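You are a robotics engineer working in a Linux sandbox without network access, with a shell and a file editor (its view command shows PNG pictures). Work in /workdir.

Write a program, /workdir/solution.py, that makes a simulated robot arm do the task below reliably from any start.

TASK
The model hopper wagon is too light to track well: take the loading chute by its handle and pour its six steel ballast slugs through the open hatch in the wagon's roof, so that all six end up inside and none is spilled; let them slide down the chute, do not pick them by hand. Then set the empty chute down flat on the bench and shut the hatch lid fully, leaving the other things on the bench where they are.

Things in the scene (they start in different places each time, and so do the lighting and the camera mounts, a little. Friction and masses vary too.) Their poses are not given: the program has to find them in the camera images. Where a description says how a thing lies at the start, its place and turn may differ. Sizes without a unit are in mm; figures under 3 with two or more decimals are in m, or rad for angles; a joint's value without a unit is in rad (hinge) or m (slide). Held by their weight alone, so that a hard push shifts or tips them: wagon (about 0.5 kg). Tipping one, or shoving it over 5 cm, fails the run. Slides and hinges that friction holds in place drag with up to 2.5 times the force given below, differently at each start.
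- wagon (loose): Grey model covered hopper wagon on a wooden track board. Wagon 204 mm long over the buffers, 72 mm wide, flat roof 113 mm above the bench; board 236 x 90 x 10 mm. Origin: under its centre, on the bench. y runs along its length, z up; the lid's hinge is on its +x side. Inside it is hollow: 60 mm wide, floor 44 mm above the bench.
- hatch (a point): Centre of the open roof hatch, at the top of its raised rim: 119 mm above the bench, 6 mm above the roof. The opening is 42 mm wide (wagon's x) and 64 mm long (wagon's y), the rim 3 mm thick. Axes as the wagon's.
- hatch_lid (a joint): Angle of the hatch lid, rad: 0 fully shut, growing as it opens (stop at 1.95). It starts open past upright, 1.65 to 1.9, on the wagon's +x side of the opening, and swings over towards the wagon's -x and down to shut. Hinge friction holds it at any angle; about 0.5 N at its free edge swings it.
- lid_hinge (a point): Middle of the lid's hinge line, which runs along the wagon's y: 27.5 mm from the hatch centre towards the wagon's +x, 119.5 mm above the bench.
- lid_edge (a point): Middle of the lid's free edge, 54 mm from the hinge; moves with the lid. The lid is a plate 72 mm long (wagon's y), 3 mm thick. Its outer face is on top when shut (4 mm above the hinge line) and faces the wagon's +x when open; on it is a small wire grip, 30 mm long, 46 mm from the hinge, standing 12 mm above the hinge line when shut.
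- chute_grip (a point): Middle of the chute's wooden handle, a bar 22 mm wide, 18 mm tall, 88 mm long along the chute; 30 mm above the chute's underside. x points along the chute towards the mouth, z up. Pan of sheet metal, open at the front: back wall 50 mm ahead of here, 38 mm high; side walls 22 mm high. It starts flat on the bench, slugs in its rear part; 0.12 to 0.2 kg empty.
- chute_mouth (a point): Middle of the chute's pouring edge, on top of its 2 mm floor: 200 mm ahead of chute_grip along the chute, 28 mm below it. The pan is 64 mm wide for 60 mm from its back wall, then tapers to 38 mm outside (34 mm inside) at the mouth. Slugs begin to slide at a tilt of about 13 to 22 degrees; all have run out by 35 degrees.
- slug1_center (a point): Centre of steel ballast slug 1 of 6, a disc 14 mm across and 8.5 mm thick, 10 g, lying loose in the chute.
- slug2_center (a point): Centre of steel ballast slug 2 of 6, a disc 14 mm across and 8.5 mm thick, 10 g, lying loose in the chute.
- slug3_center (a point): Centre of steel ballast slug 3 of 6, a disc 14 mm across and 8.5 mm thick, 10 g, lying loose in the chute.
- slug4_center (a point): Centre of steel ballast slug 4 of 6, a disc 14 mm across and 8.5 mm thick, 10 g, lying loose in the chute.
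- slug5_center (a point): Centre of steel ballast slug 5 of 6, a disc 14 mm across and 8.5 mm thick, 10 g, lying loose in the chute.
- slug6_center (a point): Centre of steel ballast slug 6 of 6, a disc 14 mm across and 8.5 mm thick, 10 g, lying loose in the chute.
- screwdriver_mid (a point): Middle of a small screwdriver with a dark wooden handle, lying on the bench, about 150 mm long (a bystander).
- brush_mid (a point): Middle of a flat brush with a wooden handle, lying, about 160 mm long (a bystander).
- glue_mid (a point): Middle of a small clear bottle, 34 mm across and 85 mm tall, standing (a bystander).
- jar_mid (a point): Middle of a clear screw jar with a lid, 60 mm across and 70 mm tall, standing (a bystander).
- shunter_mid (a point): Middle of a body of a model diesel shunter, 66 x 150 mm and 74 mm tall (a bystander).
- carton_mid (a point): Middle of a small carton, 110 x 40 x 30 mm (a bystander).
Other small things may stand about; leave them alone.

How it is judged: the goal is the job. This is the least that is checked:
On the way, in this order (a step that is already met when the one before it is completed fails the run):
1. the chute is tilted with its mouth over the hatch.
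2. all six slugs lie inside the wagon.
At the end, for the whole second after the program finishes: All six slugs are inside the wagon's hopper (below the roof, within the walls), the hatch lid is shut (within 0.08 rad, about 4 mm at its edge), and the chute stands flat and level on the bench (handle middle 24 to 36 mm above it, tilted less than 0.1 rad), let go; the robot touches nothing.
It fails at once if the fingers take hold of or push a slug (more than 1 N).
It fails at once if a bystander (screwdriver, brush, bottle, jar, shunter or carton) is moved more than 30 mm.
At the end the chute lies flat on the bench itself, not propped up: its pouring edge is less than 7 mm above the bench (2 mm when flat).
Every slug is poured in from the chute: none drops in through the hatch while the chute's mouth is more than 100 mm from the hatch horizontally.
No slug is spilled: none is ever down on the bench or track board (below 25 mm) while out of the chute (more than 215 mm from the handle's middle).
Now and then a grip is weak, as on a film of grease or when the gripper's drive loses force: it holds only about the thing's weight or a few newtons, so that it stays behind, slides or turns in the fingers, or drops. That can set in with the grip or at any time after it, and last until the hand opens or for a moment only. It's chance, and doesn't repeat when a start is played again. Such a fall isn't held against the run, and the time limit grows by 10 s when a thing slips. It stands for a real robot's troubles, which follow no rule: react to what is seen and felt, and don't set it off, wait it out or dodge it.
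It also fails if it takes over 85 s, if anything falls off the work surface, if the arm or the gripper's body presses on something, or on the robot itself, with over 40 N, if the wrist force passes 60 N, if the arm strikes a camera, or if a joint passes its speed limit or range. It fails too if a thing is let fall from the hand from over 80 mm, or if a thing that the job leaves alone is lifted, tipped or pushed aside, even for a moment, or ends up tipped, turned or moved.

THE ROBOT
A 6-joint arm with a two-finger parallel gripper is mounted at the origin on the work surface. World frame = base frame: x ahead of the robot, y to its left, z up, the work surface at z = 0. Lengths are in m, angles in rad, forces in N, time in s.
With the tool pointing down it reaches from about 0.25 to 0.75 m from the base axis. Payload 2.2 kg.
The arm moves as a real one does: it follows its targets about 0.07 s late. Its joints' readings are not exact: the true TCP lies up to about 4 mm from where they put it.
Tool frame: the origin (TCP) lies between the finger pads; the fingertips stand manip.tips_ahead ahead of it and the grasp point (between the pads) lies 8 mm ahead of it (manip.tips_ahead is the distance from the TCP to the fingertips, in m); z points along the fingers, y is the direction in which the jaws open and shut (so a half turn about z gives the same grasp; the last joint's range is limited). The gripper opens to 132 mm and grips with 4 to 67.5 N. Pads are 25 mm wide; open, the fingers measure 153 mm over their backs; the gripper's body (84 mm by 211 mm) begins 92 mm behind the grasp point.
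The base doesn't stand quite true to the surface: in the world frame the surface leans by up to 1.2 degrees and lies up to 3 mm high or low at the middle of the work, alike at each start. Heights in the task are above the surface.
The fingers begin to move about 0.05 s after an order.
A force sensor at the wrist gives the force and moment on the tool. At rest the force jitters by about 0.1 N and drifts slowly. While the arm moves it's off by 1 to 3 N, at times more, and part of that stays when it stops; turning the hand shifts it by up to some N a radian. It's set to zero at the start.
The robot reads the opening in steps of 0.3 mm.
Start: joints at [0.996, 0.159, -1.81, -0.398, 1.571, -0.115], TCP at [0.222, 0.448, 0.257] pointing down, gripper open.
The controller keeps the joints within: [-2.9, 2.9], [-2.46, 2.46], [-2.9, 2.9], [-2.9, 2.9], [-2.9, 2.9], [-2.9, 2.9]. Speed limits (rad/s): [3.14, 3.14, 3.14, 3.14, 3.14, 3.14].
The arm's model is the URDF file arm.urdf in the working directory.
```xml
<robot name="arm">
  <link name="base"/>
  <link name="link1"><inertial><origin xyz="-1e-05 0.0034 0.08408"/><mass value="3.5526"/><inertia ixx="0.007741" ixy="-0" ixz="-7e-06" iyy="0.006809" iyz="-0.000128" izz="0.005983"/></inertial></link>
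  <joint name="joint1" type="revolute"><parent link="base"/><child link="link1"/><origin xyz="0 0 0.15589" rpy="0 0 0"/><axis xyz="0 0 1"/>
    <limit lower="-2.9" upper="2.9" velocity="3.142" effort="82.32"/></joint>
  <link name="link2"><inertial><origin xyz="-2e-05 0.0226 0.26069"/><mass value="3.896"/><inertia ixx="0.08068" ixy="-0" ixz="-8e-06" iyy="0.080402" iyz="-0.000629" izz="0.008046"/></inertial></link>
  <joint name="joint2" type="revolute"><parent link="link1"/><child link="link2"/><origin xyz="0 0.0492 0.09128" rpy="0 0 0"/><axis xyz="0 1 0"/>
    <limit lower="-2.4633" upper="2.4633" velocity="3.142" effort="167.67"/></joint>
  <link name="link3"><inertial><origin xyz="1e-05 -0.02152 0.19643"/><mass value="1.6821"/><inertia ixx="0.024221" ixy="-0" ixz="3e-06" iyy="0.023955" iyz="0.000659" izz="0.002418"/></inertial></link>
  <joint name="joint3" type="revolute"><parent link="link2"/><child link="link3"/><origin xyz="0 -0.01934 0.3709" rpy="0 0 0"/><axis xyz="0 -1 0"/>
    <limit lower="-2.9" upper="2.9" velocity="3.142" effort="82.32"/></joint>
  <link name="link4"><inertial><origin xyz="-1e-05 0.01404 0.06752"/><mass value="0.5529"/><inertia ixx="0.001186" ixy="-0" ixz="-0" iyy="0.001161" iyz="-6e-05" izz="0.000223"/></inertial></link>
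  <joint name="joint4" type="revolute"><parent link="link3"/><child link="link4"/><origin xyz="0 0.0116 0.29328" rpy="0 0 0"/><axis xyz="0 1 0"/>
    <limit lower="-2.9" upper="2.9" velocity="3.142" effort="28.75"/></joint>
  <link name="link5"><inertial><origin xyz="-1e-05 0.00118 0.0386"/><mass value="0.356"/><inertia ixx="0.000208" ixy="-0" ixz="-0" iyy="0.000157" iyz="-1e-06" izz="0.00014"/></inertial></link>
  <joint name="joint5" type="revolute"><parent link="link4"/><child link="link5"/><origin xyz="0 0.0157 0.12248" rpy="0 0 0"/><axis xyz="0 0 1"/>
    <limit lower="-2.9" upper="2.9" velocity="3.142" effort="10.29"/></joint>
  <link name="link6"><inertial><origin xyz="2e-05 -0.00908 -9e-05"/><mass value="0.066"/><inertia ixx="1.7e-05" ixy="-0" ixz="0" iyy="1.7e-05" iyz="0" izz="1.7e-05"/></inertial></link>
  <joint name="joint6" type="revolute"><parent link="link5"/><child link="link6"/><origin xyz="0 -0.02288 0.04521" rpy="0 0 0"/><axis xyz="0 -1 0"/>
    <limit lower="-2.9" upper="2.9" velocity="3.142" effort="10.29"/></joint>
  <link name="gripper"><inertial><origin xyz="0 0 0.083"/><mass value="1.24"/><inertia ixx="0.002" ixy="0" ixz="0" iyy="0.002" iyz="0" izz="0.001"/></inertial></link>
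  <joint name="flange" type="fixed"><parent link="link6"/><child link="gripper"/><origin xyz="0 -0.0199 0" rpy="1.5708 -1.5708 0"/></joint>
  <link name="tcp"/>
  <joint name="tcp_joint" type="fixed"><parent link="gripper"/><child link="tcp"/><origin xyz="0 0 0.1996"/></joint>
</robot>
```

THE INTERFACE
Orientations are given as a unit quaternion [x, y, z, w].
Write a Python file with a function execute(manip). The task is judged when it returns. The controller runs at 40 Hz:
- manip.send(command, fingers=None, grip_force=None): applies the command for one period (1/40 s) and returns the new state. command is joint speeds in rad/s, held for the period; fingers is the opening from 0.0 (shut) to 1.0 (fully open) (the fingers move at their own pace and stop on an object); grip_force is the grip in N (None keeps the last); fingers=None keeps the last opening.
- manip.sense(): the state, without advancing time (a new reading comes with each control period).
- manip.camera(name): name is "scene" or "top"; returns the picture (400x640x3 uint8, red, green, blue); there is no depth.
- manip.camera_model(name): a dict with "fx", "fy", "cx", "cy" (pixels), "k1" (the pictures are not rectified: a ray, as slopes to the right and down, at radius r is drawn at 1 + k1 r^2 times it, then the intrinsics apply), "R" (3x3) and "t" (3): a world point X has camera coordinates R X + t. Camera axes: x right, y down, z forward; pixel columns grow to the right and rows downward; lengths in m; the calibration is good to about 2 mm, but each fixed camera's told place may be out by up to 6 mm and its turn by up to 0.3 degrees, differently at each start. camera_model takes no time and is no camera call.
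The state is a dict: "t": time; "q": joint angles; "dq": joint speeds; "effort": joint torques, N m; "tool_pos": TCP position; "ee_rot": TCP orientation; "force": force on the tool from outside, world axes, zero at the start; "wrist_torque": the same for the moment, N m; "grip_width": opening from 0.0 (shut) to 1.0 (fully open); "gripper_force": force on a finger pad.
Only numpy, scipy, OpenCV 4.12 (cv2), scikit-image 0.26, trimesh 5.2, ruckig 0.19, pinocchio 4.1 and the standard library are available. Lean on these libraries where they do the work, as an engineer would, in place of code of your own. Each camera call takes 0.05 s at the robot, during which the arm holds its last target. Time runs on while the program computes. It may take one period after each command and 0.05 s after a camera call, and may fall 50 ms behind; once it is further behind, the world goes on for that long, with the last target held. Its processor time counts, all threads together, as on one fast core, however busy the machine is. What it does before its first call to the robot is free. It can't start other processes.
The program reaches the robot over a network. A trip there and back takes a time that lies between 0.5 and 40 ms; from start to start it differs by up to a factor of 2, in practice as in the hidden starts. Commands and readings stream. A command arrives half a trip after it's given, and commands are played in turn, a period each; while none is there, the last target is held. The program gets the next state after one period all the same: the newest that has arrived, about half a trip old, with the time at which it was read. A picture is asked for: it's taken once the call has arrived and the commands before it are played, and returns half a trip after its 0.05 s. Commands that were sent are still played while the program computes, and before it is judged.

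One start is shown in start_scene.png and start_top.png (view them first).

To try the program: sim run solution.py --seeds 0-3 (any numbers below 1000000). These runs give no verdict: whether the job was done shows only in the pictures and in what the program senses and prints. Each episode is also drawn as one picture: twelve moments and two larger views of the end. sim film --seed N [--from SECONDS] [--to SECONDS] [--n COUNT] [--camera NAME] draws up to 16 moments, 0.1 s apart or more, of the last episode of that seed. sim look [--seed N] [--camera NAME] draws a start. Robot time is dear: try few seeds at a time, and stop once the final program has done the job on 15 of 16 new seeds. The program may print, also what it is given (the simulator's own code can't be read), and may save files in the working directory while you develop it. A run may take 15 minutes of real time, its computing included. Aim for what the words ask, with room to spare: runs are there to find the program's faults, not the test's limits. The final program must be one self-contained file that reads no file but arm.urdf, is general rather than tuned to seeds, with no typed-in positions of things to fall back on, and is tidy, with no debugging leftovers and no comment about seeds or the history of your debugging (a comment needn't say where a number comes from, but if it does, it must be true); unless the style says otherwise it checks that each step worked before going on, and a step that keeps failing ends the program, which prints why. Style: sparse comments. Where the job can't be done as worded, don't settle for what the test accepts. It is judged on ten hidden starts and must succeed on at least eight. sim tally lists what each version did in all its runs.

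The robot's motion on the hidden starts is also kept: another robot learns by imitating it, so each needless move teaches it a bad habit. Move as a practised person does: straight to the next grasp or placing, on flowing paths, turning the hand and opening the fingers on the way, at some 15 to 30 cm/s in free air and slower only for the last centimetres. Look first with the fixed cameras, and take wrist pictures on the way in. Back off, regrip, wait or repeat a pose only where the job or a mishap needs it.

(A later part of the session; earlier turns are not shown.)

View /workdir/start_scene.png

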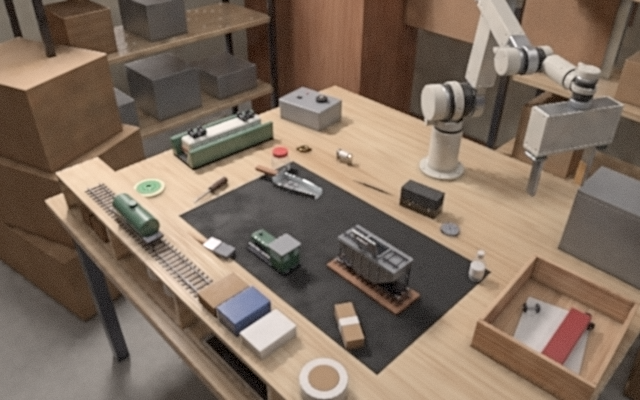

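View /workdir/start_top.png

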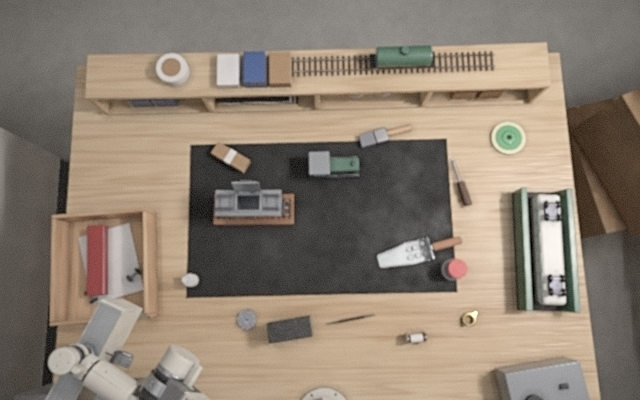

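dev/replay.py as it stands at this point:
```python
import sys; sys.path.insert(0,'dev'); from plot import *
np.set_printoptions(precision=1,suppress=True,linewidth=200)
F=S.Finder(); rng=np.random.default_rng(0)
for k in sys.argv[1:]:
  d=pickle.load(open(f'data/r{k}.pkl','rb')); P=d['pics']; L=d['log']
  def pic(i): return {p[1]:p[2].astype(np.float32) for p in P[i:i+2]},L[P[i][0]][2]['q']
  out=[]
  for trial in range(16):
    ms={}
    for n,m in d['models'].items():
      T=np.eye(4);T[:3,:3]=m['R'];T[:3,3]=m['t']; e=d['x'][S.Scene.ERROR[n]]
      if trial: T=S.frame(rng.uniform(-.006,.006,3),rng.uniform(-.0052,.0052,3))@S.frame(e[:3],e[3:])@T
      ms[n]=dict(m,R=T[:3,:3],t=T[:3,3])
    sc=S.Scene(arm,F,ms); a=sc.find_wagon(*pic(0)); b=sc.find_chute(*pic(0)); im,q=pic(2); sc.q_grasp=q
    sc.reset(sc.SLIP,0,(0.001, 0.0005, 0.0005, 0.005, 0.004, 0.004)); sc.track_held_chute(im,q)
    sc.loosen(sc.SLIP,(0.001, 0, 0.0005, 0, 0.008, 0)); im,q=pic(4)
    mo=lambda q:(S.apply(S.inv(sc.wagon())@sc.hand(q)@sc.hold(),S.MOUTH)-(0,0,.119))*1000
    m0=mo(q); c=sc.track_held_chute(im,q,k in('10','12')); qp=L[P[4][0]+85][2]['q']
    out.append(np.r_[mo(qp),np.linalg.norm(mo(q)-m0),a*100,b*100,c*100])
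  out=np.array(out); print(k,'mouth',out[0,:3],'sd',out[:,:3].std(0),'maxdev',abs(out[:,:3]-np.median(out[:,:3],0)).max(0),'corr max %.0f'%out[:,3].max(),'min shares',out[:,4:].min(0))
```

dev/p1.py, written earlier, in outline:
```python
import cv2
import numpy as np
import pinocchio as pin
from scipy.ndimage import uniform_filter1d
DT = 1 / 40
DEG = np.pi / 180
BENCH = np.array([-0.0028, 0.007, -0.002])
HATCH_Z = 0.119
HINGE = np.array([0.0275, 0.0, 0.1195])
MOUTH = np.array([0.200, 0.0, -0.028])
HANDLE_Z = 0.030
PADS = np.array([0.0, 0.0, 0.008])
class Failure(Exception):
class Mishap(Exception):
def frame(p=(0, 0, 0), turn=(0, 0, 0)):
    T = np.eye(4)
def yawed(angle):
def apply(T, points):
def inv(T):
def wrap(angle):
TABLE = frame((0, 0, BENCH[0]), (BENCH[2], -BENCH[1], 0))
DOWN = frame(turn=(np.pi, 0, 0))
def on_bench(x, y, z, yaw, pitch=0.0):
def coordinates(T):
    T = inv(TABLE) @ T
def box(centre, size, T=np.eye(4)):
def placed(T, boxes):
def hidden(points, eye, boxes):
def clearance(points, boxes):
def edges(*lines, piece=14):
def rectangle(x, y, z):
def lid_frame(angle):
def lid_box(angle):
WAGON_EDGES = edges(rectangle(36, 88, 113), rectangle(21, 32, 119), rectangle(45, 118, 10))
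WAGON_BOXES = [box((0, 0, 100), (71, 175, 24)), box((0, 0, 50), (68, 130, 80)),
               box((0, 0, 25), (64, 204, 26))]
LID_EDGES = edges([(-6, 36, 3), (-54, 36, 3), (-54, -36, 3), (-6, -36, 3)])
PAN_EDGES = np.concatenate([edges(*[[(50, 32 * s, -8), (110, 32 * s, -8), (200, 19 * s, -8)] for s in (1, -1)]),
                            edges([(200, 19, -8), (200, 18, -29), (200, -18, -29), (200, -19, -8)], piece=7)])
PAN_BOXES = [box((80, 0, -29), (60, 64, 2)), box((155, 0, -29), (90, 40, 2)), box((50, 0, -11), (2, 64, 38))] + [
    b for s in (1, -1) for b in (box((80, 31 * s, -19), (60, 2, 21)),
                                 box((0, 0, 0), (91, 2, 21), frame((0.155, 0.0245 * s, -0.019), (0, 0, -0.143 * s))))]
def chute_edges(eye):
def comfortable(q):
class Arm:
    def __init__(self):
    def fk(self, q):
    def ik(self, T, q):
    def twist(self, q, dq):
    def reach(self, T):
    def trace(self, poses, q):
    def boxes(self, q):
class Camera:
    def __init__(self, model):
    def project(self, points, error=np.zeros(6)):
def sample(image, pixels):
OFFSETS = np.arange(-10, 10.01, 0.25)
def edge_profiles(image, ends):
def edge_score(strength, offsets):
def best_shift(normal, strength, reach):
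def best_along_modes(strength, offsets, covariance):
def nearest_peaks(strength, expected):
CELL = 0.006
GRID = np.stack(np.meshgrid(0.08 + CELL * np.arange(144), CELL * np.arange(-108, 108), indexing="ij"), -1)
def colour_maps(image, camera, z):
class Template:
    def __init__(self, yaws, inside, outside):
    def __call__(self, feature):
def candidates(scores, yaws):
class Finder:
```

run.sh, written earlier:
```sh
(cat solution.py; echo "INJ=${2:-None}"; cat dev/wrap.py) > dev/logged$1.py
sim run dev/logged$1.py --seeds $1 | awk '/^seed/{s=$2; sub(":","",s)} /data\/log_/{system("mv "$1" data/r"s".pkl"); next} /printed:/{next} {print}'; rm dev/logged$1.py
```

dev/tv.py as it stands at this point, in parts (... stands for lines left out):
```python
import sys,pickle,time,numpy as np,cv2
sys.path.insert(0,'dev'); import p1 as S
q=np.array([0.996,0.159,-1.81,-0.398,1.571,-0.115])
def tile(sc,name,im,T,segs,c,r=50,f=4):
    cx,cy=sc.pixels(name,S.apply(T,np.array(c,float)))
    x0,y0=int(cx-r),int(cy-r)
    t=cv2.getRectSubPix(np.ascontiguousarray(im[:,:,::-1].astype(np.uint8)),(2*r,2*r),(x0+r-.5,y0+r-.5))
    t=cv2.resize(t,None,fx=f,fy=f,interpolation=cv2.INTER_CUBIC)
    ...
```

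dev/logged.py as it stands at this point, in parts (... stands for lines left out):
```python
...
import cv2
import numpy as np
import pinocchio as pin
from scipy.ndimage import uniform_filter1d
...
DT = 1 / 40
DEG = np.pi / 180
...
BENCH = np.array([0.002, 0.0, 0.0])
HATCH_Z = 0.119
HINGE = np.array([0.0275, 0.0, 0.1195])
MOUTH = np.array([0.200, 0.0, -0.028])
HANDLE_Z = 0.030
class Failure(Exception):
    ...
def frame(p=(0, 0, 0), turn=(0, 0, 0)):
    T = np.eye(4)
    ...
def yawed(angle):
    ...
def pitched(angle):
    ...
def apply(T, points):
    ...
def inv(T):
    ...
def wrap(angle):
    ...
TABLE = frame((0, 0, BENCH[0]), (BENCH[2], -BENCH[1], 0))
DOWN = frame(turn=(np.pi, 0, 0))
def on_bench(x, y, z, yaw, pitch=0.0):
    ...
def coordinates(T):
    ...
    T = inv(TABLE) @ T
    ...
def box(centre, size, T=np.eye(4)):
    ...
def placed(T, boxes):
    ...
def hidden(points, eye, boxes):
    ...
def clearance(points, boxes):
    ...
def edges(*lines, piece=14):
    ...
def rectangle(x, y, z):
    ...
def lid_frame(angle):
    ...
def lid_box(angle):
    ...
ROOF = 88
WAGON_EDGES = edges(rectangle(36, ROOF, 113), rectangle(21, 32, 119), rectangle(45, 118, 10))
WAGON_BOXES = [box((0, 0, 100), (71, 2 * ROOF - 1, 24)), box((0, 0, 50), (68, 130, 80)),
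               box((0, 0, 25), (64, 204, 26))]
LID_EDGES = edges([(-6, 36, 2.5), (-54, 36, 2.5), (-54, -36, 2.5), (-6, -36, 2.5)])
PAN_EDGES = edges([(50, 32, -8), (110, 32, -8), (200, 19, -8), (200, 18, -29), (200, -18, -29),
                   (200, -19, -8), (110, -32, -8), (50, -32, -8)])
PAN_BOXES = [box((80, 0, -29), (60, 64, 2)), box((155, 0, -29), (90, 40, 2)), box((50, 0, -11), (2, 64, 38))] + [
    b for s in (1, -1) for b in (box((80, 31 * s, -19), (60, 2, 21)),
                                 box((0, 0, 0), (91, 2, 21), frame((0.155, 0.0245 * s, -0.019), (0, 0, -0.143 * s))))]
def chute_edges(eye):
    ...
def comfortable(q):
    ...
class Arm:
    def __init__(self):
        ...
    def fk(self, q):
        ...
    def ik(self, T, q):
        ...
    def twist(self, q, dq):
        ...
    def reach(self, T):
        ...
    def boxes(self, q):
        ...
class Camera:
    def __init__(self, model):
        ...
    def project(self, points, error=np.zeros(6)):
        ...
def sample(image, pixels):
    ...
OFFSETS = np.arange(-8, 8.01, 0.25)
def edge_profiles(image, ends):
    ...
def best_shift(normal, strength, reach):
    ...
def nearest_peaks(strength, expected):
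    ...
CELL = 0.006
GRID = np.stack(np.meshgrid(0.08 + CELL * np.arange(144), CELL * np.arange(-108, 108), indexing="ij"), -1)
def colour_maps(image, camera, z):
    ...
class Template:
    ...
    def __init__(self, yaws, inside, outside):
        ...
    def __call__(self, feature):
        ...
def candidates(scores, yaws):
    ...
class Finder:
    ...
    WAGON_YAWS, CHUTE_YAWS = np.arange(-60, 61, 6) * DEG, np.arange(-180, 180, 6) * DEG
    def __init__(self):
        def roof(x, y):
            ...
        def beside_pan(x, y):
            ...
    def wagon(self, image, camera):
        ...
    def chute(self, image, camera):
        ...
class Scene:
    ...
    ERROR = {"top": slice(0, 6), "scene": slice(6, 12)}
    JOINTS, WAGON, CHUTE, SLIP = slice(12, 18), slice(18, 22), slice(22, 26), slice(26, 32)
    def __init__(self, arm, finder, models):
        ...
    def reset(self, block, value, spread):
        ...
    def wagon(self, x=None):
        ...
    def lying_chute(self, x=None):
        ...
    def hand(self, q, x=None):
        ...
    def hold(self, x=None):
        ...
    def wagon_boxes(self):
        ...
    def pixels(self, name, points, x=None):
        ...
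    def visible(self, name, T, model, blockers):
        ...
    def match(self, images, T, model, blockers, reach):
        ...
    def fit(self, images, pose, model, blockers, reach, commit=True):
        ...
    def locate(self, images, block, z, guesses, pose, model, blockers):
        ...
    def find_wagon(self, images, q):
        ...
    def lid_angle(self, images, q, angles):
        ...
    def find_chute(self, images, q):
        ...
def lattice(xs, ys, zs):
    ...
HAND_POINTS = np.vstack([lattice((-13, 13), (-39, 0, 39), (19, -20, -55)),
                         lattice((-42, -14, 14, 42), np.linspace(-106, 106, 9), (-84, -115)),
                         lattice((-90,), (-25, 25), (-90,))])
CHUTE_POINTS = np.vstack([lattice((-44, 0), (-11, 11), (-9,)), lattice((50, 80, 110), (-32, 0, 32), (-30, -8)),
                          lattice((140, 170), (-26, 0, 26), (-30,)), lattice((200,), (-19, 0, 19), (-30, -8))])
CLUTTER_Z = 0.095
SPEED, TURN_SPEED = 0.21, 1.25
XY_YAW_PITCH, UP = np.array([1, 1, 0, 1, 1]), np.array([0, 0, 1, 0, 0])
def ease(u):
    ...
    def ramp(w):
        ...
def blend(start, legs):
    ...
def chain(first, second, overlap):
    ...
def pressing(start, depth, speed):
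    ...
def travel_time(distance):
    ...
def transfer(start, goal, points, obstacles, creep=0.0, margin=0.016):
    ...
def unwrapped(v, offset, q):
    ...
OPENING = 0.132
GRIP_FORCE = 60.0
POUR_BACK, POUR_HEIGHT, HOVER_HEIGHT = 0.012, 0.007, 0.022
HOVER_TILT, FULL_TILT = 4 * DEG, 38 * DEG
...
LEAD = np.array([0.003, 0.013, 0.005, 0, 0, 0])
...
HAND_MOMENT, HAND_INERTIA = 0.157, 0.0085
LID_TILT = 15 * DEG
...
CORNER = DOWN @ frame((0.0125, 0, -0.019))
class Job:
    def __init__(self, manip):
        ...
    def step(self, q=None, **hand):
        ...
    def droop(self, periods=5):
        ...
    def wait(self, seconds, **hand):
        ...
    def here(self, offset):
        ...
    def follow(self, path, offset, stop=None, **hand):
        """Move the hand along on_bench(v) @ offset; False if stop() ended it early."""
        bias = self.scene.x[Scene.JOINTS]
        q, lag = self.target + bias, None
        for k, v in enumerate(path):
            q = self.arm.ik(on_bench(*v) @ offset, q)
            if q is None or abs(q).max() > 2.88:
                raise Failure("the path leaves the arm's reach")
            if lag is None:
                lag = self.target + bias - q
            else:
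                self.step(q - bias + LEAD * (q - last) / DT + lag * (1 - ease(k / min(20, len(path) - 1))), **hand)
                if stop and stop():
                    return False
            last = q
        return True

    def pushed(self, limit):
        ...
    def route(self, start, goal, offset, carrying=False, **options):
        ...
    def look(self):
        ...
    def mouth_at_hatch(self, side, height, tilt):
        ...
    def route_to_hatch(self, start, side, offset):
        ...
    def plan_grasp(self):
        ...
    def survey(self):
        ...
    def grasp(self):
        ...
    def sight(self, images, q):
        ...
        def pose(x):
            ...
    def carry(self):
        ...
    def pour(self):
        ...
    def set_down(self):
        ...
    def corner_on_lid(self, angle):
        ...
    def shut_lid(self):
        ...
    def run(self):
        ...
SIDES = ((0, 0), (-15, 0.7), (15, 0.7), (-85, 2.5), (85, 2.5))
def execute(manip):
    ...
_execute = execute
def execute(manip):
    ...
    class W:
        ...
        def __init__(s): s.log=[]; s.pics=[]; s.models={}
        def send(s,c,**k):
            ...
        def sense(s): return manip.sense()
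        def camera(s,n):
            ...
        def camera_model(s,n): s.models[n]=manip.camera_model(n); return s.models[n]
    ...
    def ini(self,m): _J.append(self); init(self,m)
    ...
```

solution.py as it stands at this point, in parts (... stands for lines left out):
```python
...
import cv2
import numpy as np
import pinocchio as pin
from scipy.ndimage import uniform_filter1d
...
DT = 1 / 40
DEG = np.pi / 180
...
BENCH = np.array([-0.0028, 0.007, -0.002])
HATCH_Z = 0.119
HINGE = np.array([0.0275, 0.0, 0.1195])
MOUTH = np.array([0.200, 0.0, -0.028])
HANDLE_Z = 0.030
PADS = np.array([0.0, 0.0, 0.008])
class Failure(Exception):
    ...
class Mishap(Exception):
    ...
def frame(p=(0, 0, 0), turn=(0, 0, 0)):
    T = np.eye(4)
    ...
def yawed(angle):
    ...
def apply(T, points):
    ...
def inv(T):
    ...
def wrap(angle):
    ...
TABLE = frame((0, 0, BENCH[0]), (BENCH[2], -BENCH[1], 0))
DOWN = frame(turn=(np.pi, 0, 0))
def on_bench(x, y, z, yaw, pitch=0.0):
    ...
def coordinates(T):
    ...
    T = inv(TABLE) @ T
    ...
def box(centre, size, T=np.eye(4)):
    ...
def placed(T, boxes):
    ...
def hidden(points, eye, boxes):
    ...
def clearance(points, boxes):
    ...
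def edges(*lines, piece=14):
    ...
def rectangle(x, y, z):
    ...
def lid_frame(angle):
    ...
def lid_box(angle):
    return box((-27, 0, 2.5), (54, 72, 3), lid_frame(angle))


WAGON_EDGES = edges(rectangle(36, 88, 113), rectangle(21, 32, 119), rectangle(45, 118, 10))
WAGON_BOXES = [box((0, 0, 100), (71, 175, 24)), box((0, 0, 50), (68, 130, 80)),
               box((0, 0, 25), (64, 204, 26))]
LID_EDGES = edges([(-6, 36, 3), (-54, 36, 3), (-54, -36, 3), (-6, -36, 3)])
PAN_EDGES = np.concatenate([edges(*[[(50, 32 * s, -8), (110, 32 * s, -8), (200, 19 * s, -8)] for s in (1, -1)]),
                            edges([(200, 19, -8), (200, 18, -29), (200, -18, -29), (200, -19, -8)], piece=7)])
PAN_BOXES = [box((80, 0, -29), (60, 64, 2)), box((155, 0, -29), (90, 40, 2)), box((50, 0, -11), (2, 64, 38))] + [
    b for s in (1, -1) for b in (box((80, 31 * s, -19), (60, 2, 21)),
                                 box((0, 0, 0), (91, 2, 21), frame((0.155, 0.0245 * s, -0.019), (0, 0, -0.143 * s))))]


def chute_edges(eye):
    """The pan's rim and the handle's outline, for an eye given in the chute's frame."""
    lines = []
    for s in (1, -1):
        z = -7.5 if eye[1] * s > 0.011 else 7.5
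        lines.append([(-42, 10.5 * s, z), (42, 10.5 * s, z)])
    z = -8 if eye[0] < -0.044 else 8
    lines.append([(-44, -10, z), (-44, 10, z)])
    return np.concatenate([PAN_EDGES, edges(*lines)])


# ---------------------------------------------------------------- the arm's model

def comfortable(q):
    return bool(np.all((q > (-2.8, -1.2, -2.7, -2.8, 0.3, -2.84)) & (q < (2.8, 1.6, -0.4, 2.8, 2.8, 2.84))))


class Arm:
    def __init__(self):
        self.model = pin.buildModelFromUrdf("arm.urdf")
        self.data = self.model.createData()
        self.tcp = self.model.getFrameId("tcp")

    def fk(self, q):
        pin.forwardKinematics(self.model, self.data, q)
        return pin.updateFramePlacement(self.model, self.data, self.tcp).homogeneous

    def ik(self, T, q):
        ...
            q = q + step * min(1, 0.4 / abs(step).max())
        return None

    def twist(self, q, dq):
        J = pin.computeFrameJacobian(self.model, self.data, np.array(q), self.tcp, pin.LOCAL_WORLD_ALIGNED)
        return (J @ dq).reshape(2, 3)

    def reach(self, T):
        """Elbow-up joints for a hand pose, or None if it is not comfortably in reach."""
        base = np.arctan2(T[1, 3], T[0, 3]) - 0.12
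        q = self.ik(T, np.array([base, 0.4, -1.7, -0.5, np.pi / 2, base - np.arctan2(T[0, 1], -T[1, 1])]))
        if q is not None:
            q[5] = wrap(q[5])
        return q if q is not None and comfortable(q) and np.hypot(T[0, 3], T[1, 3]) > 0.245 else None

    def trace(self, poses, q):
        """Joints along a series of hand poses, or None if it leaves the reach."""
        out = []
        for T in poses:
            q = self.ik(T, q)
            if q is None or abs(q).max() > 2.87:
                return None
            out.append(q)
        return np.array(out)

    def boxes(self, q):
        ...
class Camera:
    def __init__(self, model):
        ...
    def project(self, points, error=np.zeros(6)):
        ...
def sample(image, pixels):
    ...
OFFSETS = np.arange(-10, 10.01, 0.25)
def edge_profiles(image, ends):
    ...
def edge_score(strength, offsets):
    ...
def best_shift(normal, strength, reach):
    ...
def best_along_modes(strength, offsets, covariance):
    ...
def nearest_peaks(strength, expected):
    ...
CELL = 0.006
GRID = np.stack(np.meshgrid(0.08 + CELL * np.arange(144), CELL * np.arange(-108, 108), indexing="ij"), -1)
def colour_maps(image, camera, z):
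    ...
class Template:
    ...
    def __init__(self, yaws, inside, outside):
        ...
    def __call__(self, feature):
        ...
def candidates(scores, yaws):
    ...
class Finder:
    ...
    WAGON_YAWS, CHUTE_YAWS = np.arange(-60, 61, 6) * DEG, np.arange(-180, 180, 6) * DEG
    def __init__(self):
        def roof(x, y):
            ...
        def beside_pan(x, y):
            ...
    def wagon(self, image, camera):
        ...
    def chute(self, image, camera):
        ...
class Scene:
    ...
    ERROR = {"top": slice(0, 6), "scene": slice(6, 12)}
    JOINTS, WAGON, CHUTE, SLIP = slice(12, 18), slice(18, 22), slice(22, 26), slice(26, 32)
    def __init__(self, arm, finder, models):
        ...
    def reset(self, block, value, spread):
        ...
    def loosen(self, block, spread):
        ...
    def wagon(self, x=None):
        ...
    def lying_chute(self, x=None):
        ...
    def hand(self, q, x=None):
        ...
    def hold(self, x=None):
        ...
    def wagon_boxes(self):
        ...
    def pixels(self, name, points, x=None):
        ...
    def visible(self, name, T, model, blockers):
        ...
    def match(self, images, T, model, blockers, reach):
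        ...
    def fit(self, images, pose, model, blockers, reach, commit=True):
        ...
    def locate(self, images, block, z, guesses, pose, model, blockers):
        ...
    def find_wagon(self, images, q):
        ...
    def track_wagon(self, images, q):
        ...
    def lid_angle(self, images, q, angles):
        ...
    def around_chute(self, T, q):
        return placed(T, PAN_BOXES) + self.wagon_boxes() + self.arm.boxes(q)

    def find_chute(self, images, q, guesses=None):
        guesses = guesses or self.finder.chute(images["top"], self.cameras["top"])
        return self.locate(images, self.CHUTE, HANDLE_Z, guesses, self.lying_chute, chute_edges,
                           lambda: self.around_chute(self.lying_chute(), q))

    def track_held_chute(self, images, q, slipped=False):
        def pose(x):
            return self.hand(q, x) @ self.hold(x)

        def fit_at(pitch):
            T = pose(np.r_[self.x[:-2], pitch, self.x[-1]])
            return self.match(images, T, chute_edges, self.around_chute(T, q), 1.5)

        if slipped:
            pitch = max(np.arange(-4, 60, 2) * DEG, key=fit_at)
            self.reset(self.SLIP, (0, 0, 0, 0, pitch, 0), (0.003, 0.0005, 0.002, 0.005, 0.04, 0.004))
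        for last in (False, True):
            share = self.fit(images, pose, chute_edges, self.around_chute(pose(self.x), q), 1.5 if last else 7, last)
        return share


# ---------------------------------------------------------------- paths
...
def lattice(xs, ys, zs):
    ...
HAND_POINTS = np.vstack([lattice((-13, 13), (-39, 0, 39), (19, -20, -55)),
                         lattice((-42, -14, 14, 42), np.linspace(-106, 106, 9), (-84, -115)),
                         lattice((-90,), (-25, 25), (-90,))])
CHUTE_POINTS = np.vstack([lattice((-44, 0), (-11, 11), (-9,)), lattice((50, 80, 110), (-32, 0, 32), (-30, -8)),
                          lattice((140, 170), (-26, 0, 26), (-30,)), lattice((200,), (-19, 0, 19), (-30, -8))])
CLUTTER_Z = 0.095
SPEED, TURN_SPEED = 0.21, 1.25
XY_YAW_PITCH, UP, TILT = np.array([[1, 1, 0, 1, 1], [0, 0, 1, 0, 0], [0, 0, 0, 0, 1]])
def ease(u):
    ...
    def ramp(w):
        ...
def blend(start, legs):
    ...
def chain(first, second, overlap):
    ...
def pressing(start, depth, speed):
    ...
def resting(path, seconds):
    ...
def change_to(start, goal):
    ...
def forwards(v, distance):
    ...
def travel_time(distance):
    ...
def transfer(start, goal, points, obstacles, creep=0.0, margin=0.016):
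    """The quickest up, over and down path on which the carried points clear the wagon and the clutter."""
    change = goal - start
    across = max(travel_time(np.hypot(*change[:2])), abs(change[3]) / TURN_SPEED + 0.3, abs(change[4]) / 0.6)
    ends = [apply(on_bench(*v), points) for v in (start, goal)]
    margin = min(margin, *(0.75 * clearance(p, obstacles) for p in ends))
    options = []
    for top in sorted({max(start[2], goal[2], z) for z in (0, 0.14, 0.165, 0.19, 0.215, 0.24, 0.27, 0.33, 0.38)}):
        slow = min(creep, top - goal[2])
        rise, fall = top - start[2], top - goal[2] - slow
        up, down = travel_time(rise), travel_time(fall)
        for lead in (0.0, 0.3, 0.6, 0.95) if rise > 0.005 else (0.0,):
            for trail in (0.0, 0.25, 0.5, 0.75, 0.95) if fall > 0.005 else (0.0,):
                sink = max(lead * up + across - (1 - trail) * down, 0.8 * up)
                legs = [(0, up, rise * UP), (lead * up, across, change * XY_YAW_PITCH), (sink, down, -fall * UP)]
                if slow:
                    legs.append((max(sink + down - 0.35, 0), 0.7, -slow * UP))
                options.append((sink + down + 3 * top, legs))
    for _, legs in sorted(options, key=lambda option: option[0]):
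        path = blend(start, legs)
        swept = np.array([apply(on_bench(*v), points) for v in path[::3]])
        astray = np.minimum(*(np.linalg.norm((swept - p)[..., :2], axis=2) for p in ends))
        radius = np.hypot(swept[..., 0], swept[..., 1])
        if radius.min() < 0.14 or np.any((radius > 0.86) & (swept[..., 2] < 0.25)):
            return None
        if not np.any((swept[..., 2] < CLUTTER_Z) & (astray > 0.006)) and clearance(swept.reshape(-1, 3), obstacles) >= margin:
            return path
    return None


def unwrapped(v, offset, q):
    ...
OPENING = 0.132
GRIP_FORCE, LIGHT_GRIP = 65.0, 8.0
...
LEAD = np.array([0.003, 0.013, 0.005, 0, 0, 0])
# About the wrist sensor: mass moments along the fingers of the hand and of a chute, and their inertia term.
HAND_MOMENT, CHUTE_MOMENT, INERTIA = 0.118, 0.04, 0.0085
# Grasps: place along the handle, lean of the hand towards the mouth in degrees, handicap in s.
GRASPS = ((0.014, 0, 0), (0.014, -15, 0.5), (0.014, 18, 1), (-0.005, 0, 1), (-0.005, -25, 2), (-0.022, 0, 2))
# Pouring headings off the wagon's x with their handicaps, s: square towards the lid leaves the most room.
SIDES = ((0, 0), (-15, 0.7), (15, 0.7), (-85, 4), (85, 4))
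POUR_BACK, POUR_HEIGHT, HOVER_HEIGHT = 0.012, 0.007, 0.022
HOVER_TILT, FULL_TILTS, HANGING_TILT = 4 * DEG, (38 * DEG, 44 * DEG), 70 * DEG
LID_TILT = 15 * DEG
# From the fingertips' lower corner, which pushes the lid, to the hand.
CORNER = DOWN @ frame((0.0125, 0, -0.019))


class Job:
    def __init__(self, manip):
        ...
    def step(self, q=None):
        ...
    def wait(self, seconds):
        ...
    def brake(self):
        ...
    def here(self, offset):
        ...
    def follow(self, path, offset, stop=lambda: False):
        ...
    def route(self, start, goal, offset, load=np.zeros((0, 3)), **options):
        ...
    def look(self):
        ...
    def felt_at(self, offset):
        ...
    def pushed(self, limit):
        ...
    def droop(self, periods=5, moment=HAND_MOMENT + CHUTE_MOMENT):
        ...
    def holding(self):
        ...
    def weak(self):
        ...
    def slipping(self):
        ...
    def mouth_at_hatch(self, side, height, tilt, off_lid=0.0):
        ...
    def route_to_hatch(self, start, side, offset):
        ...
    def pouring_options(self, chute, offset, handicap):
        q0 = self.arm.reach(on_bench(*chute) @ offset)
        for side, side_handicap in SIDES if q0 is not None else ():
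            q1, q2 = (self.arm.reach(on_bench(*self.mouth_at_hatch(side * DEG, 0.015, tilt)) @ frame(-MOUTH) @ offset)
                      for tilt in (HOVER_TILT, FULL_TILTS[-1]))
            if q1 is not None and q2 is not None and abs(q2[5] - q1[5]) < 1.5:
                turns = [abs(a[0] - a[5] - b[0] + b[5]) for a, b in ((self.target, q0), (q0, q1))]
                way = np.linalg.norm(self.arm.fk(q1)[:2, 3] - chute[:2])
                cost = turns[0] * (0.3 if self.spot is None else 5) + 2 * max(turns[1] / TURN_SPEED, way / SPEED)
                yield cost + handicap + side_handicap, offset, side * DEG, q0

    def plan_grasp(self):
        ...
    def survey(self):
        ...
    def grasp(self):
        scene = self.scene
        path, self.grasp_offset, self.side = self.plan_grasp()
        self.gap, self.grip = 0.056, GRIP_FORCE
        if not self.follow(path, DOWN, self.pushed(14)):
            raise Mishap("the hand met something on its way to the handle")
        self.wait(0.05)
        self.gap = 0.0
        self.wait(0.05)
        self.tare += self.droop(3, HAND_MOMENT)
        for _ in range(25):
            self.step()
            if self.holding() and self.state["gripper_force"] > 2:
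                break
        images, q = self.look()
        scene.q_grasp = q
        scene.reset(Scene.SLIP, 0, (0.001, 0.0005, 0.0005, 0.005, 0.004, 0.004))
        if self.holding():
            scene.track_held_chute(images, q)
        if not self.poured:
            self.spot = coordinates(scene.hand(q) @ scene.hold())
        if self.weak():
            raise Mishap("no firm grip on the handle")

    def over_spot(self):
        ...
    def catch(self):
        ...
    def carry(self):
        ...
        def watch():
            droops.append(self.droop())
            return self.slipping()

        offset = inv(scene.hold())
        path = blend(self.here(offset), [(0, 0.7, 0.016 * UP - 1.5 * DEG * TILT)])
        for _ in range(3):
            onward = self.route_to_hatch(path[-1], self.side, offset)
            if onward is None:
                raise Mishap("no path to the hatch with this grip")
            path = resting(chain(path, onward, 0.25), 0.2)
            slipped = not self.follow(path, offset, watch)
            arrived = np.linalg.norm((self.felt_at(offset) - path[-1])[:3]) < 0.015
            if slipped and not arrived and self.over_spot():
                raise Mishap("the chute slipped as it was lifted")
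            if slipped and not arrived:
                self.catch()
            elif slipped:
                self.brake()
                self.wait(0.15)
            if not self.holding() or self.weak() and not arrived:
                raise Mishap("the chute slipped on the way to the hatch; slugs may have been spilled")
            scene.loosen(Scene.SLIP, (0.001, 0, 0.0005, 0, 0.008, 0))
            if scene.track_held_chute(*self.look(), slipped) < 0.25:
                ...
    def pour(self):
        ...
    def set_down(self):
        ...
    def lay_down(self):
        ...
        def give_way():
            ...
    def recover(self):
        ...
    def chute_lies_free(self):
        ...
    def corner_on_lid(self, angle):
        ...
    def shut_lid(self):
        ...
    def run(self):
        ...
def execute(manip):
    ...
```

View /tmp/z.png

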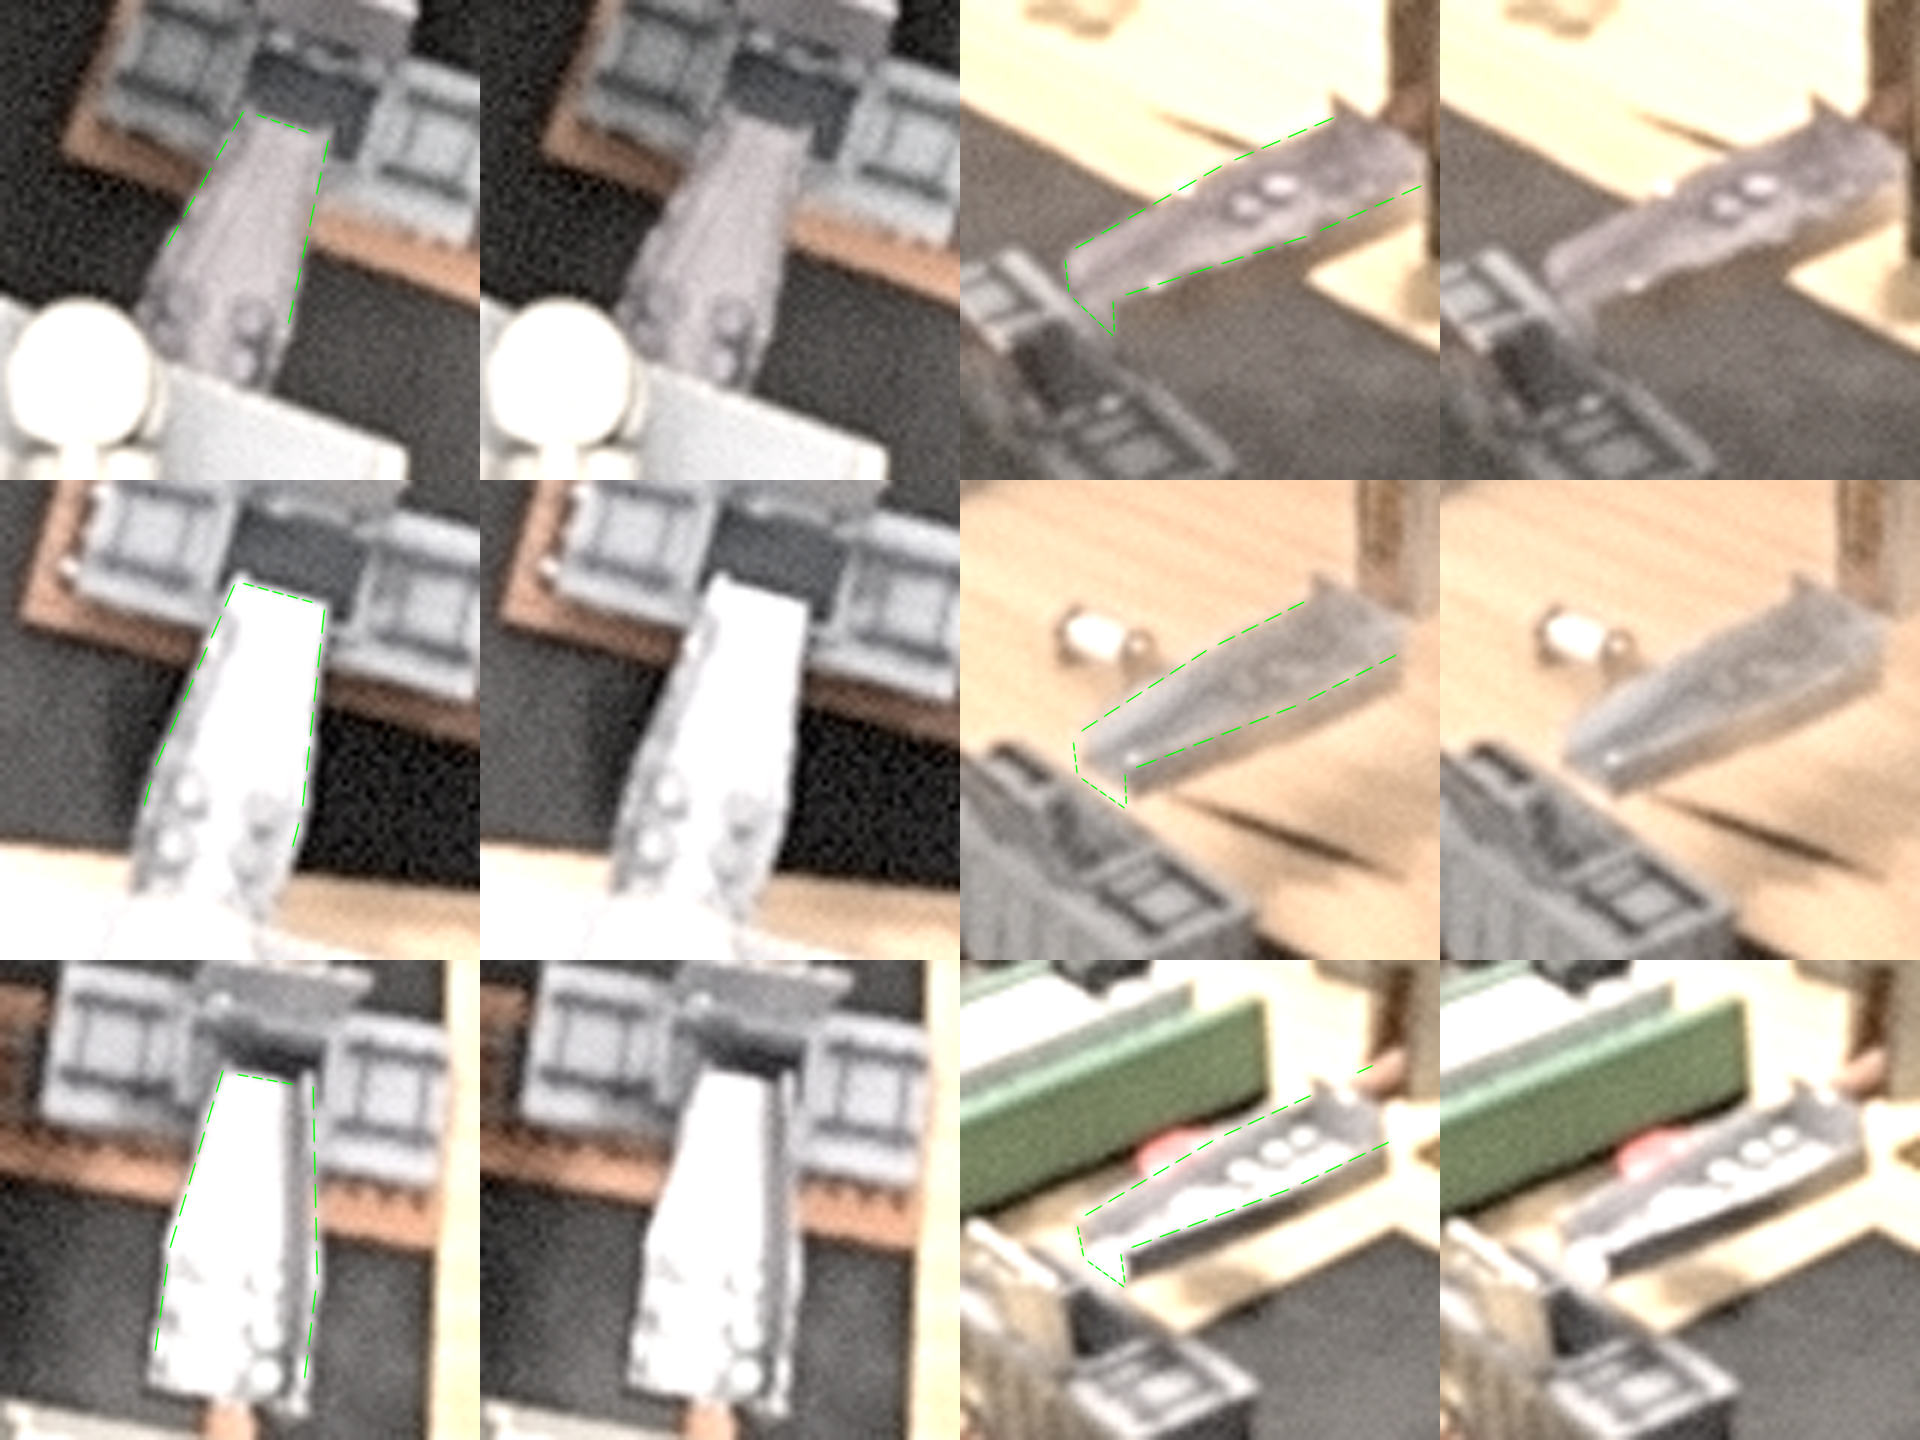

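```bash
cd /workdir; python - <<'E'
s=open('dev/p1.py').read()
s=s.replace('''        lines.append([(-42, 10.5 * s, z), (42, 10.5 * s, z)])
''','''        lines.append([(-42, 10.5 * s, z), (42, 10.5 * s, z)])
        if eye[1] * s > 0.4 * np.linalg.norm(eye):
            lines.append([(50, 32 * s, -30), (110, 32 * s, -30), (200, 19 * s, -30)])
''').replace("The pan's rim and the handle's outline","The pan's rim and near foot and the handle's outline")
s=s.replace("    return np.concatenate([PAN_EDGES, edges(*lines)])","    return np.concatenate([PAN_EDGES, edges(*lines)])").replace("edges(*[[(50, 32 * s, -8), (110, 32 * s, -8), (200, 19 * s, -8)] for s in (1, -1)]),","edges(*[[(50, 32 * s, -8), (110, 32 * s, -8), (200, 19 * s, -8)] for s in (1, -1)]),\n                            edges([(49, 32, 8), (49, -32, 8)]),")
open('dev/p1.py','w').write(s)
E
sed -i 's/HOVER_HEIGHT = 0.012, 0.007/HOVER_HEIGHT = 0.0115, 0.0075/' dev/p2.py
cat dev/p1.py dev/p2.py > solution.py
export OMP_NUM_THREADS=1; (python dev/replay.py 2 4 5 6 & python dev/replay.py 7 8 9 10 & python dev/replay.py 11 12 13 & python dev/replay.py 14 15 16; wait) | sort -n; sed -i 's/import p1 as S/sys.path.insert(0,"."); import solution as S/' dev/tv.py; python dev/tv.py 0 24 | cut -c1-110
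```

```text
2 mouth [  0.6 -10.2   9.5] sd [0.2 0.4 0.4] maxdev [0.6 0.8 0.7] corr max 10 min shares [82.6 83.7 92.3]
4 mouth [-17.2   1.5  11.8] sd [0.2 0.2 0.6] maxdev [0.5 0.5 1. ] corr max 14 min shares [86.  77.3 67.2]
5 mouth [ 0.3 11.7  8.4] sd [0.2 0.7 0.8] maxdev [0.5 1.8 1.9] corr max 6 min shares [78.  80.2 68. ]
6 mouth [  0.6 -12.    8.3] sd [0.3 0.3 0.8] maxdev [0.5 0.8 2.1] corr max 4 min shares [83.3 72.1 76.7]
7 mouth [-10.9   0.2  11.9] sd [0.3 0.2 1. ] maxdev [0.7 0.7 3.7] corr max 14 min shares [82.4 75.7 78.6]
8 mouth [ 1.2 13.4 10.2] sd [1.  1.4 2.3] maxdev [1.9 3.  4.8] corr max 20 min shares [86.  70.7 79.3]
9 mouth [ 0.7 10.3  7.1] sd [0.2 1.5 0.9] maxdev [0.5 2.  1.9] corr max 16 min shares [80.8 88.6 72.7]
10 mouth [ -1.1 -19.5  -2.7] sd [1.  0.4 1. ] maxdev [2.  0.9 2.1] corr max 21 min shares [85.9 89.5 73.6]
11 mouth [-11.4  -0.2   8.9] sd [0.4 0.2 0.4] maxdev [0.9 0.4 0.9] corr max 13 min shares [84.5 80.  80.8]
12 mouth [-12.4  -4.6   6.3] sd [0.4 0.2 0.4] maxdev [0.5 0.4 0.8] corr max 18 min shares [85.3 78.2 81.5]
13 mouth [-11.2  -2.8   7.8] sd [0.8 0.8 1. ] maxdev [1.8 1.9 2.9] corr max 14 min shares [84.6 74.8 75.7]
14 mouth [-10.5  -0.4  10.8] sd [0.3 0.3 0.7] maxdev [0.8 0.7 1.6] corr max 11 min shares [84.2 72.4 81.2]
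15 mouth [-11.7   0.5   9.2] sd [0.4 0.3 1.1] maxdev [0.9 0.5 2.1] corr max 8 min shares [80.1 77.7 77.8]
16 mouth [-11.4  -2.3   9.1] sd [0.5 0.4 0.8] maxdev [2.  0.9 3.2] corr max 17 min shares [84.6 82.  80. ]
0 [0.907 0.871] [ 0.53   0.052  0.    -0.289] [ 0.664 -0.202  0.03   2.88 ] 1.75 0.31s [ 1. -2. -2.  2. -0.  0
1 [0.836 0.88 ] [ 0.581 -0.103 -0.     0.27 ] [ 0.639  0.26   0.03  -2.001] 1.90 0.32s [-0.  3.  1. -2. -1. -1
2 [0.872 0.846] [ 0.647  0.214  0.    -0.245] [ 0.454 -0.072  0.03  -0.327] 1.75 0.28s [ 1. -1. -4.  3.  2.  0
3 [0.842 0.713] [ 0.569 -0.156  0.     0.047] [0.647 0.003 0.03  2.44 ] 1.85 0.66s [ 1.  1. -2. -1.  3.  0.  0
4 [0.9   0.818] [ 0.577  0.074  0.    -0.254] [ 0.629 -0.083  0.03  -1.863] 1.90 0.55s [ 1.  1.  2.  0.  0.  2
5 [0.84  0.812] [ 0.603 -0.263 -0.001 -0.129] [ 0.563  0.333  0.031 -1.166] 1.90 0.51s [-1. -0. -0. -0. -1.  2
6 [0.852 0.769] [ 0.564  0.243 -0.    -0.07 ] [ 0.673 -0.144  0.03   1.721] 1.75 0.49s [ 1.  2. -2.  0.  0. -0
7 [0.892 0.806] [ 0.459 -0.042 -0.    -0.161] [0.485 0.233 0.031 1.495] 1.90 0.45s [ 2.  0. -1. -1.  1.  1.  1
8 [0.893 0.758] [ 0.587  0.243 -0.     0.168] [ 0.42  -0.064  0.03  -1.221] 1.80 0.49s [ 1.  1.  1. -1.  0.  0
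9 [0.829 0.886] [ 0.547 -0.222 -0.     0.166] [ 0.579  0.258  0.03  -2.553] 1.65 0.43s [ 2. -0.  2.  0.  1.  2
10 [0.906 0.905] [ 0.627  0.146  0.    -0.213] [ 0.463 -0.314  0.03   1.344] 1.85 0.46s [ 2.  1.  2. -0.  1.  
11 [0.865 0.842] [ 0.454  0.076 -0.    -0.281] [ 0.581 -0.316  0.03   1.446] 1.70 0.35s [ 0.  1. -1. -2. -1. -
12 [0.88  0.802] [ 0.614 -0.116 -0.    -0.196] [0.542 0.114 0.03  2.204] 1.75 0.33s [ 0.  1.  0.  0. -1. -0. -
13 [0.893 0.748] [ 0.575 -0.13  -0.001 -0.144] [ 0.641  0.235  0.031 -1.735] 1.80 0.36s [ 0. -1. -2.  3.  1. -
14 [0.87  0.724] [ 0.606 -0.247 -0.001  0.222] [0.673 0.019 0.031 1.956] 1.90 0.27s [-1. -0. -5. -0.  1.  1. -
15 [0.833 0.781] [ 0.46   0.209 -0.    -0.272] [ 0.443 -0.382  0.03   0.895] 1.75 0.49s [-1. -1. -3. -1. -1. -
16 [0.872 0.888] [ 0.622 -0.27  -0.001 -0.094] [ 0.663  0.147  0.031 -2.014] 1.70 0.37s [ 1.  0. -3.  0.  4.  
17 [0.878 0.835] [ 0.51   0.065 -0.001 -0.078] [ 0.41  -0.176  0.031  0.266] 1.70 0.56s [ 0.  3. -0. -2. -0.  
18 [0.947 0.796] [ 0.608 -0.167 -0.001 -0.252] [0.528 0.188 0.031 1.628] 1.90 0.47s [ 0. -1. -3.  2. -1. -0.  
19 [0.912 0.827] [ 0.457 -0.102 -0.    -0.259] [0.507 0.153 0.03  1.2  ] 1.70 0.19s [-0. -1.  1.  1. -2.  0.  
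20 [0.865 0.816] [ 0.492 -0.244  0.     0.014] [ 0.399  0.237  0.03  -0.201] 1.70 0.52s [ 1.  0. -3.  1.  1. -
21 [0.868 0.77 ] [ 0.607  0.253  0.001 -0.247] [ 0.415 -0.099  0.03  -1.312] 1.65 0.34s [-0. -1. -6.  1. -2.  
22 [0.863 0.77 ] [ 0.502 -0.104 -0.001  0.088] [0.603 0.124 0.031 2.367] 1.80 0.40s [ 2. -1. -3.  1.  2.  1.  
23 [0.881 0.903] [ 0.56   0.125 -0.    -0.234] [ 0.381 -0.277  0.03   0.894] 1.70 0.30s [ 3.  0.  0.  0.  3.
```

```bash
cd /workdir; python - <<'E'
s=open('dev/p1.py').read()
s=s.replace('''def comfortable(q):
    return bool(np.all((q > (-2.8, -1.2, -2.7, -2.8, 0.3, -2.84)) & (q < (2.8, 1.6, -0.4, 2.8, 2.8, 2.84))))


class Arm:
''','''class Arm:
    LOW, HIGH = np.array([[-2.8, -1.2, -2.75, -2.8, 0.3, -2.86], [2.8, 1.6, -0.35, 2.8, 2.8, 2.86]])

''').replace("def reach(self, T):","def reach(self, T, slack=0.0):").replace('''        if q is not None:
            q[5] = wrap(q[5])
        return q if q is not None and comfortable(q) and np.hypot(T[0, 3], T[1, 3]) > 0.245 else None
''','''        if q is None or np.hypot(T[0, 3], T[1, 3]) < 0.235 + 0.25 * slack:
            return None
        q[5] = wrap(q[5])
        return q if np.all((q > self.LOW + slack) & (q < self.HIGH - slack)) else None
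''').replace("abs(q).max() > 2.87","abs(q).max() > 2.88")
s=s.replace('''    def track_held_chute(self, images, q, slipped=False):
''','''    def track_held_chute(self, images, q, slipped=False, least=0.3):
        """False, with the estimate unchanged, if less than that share of its edges is found."""
''').replace('''        if slipped:
            pitch''','''        before = self.x.copy(), self.P.copy()
        if slipped:
            pitch''').replace('''1.5 if last else 7, last)
        return share
''','''1.5 if last else 7, last)
        if share < least:
            self.x, self.P = before
        return share >= least
''')
open('dev/p1.py','w').write(s)
s=open('dev/p2.py').read()
s=s.replace("q0 = self.arm.reach(on_bench(*chute) @ offset)","q0 = self.arm.reach(on_bench(*chute) @ offset, 0.07)").replace("@ frame(-MOUTH) @ offset)\n                      for","@ frame(-MOUTH) @ offset, 0.07)\n                      for")
s=s.replace("(radius > 0.86)","(radius > max(0.86, radius[[0, -1]].max() + 0.02))")
s=s.replace("            scene.track_held_chute(images, q)\n","            scene.track_held_chute(images, q, least=0.62)\n").replace("if scene.track_held_chute(*self.look(), slipped) < 0.25:","if not scene.track_held_chute(*self.look(), slipped):")
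open('dev/p2.py','w').write(s)
E
cat dev/p1.py dev/p2.py > solution.py
bash dev/run.sh 17 '("carry",0.3,99,5)'; bash dev/run.sh 18 '("carry",1.7,0.14,5)'; bash dev/run.sh 19 '("pour",1.5,99,5)'; bash dev/run.sh 20 '("set_down",1.0,0.25,5)'
```

```text
seed 17: ran (22.15 s, 0.3 s of it while the program computed)
  peaks (forces smoothed over 0.04 s; joint_speed as a share of its limit): {'wrist_N': 8.85, 'joint_speed': 0.5}
      find_chute 0.1 (0.87, [0.41, -0.176, 0.031, 0.266])
      track_held_chute 4.4 share 1.00 moved [-0.9  3.4 -0.2] slip [ 0.  0. -0. -3.  0. -0.]
      grasp 4.4 side 0 offset [1.    0.    0.014] tare 0.024
    Mishap at 4.8 s: the chute slipped as it was lifted.
      lay_down 5.2 
      find_chute 5.6 (0.94, [0.409, -0.175, 0.03, 0.26])
      track_held_chute 6.7 share 1.00 moved [-0.4  0.8 -0.4] slip [-0.  0. -0. -3. -0.  1.]
      grasp 6.7 side 0 offset [1.    0.    0.014] tare 0.014
      track_held_chute 9.1 share 1.00 moved [-1.6  0.7  0.3] slip [-1.  0.  0. -4.  0.  0.]
      carry 9.1 0.125
      track_held_chute 13.9 share 1.00 moved [-0.6  0.2 -1.2] slip [-1.  0. -0. -1.  7. -0.]
      pour 13.9 lost 0.037
      track_wagon 16.6 [0.  0.1 0.  0.4]
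      set_down 16.6 0.0303
      shut_lid 20.8 lid 0.00 low 0.1226
    Slugs poured, chute set down, lid shut.
seed 17 drawn, picture: /workdir/pics/film_41_17.png
1 run
seed 18: ran (21.47 s, 0.34 s of it while the program computed)
  peaks (forces smoothed over 0.04 s; joint_speed as a share of its limit): {'wrist_N': 7.2, 'joint_speed': 0.77}
      find_chute 0.1 (0.81, [0.528, 0.188, 0.03, 1.629])
      track_held_chute 3.3 share 1.00 moved [-0.7  0.2  0.8] slip [ 0. -0.  0.  3. -1. -1.]
      grasp 3.3 side 0 offset [1.    0.    0.014] tare -0.011
      catch 5.8 
      track_held_chute 5.9 share 1.00 moved [  -5.3   -2.8 -128.3] slip [ -4.  -0.  -1.   1. 681.   1.]
    The chute dipped in the fingers on the way; caught it.
      track_held_chute 7.1 share 1.00 moved [-0.6  1.  -4.9] slip [ -5.  -0.   0.   1. 705.   1.]
      carry 7.1 0.189
      track_held_chute 11.9 share 1.00 moved [-0.6  0.9 -2.1] slip [ -6.  -0.   0.   1. 713.   1.]
      pour 11.9 lost 0.077
      track_wagon 15.2 [-0.   0.1 -0.1  1.3]
      set_down 15.2 0.0225
      shut_lid 20.2 lid 0.05 low 0.1213
    Slugs poured, chute set down, lid shut.
seed 18 drawn, picture: /workdir/pics/film_42_18.png
1 run
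seed 19: ran (24.34 s, 0.31 s of it while the program computed)
  peaks (forces smoothed over 0.04 s; joint_speed as a share of its limit): {'wrist_N': 7.3, 'joint_speed': 0.45}
      find_chute 0.1 (0.82, [0.507, 0.153, 0.03, 1.199])
      track_held_chute 3.3 share 1.00 moved [-1.   0.3  0.2] slip [ 0. -0.  0.  2. -1.  1.]
      grasp 3.3 side 0 offset [1.    0.    0.014] tare 0.006
    Mishap at 3.4 s: the chute slipped as it was lifted.
      lay_down 3.7 
      find_chute 4.1 (0.8, [0.508, 0.153, 0.03, 1.209])
      track_held_chute 5.2 share 1.00 moved [-0.2  0.1  0.2] slip [ 0. -0.  0.  2. -1.  1.]
      grasp 5.2 side 0 offset [1.    0.    0.014] tare 0.000
      track_held_chute 7.8 share 1.00 moved [-2.6  5.  -1.2] slip [0. 0. 0. 4. 5. 2.]
      carry 7.8 0.114
    Mishap at 12.4 s: the grip gave way during the pour, and the chute rests on the wagon.
      lay_down 18.1 
      find_chute 18.5 (0.78, [0.507, 0.15, 0.03, 1.208])
      shut_lid 23.0 lid 0.05 low 0.1213
    Slugs poured, chute set down, lid shut.
seed 19 drawn, picture: /workdir/pics/film_43_19.png
1 run
seed 20: ran (24.42 s, 0.18 s of it while the program computed)
  peaks (forces smoothed over 0.04 s; joint_speed as a share of its limit): {'wrist_N': 7.13, 'joint_speed': 0.47}
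      find_chute 0.1 (0.81, [0.399, 0.237, 0.03, -0.201])
      track_held_chute 2.7 share 1.00 moved [ 0.2 -1.9  0.2] slip [ 0. -0.  0. -2.  1.  2.]
      grasp 2.7 side 0 offset [1.    0.    0.014] tare -0.013
      track_held_chute 6.1 share 1.00 moved [0.1 0.2 0.1] slip [ 0. -0.  0. -2.  4.  3.]
      carry 6.1 0.150
      track_held_chute 10.9 share 1.00 moved [-0.8  0.2 -3.7] slip [ 0. -0. -0. -1. 22.  4.]
      pour 10.9 lost 0.036
    Mishap at 12.0 s: the empty chute slipped.
      lay_down 17.3 
      find_chute 17.7 (0.77, [0.403, 0.236, 0.03, -0.192])
      shut_lid 23.1 lid 0.00 low 0.1214
    Slugs poured, chute set down, lid shut.
seed 20 drawn, picture: /workdir/pics/film_44_20.png
1 run
```

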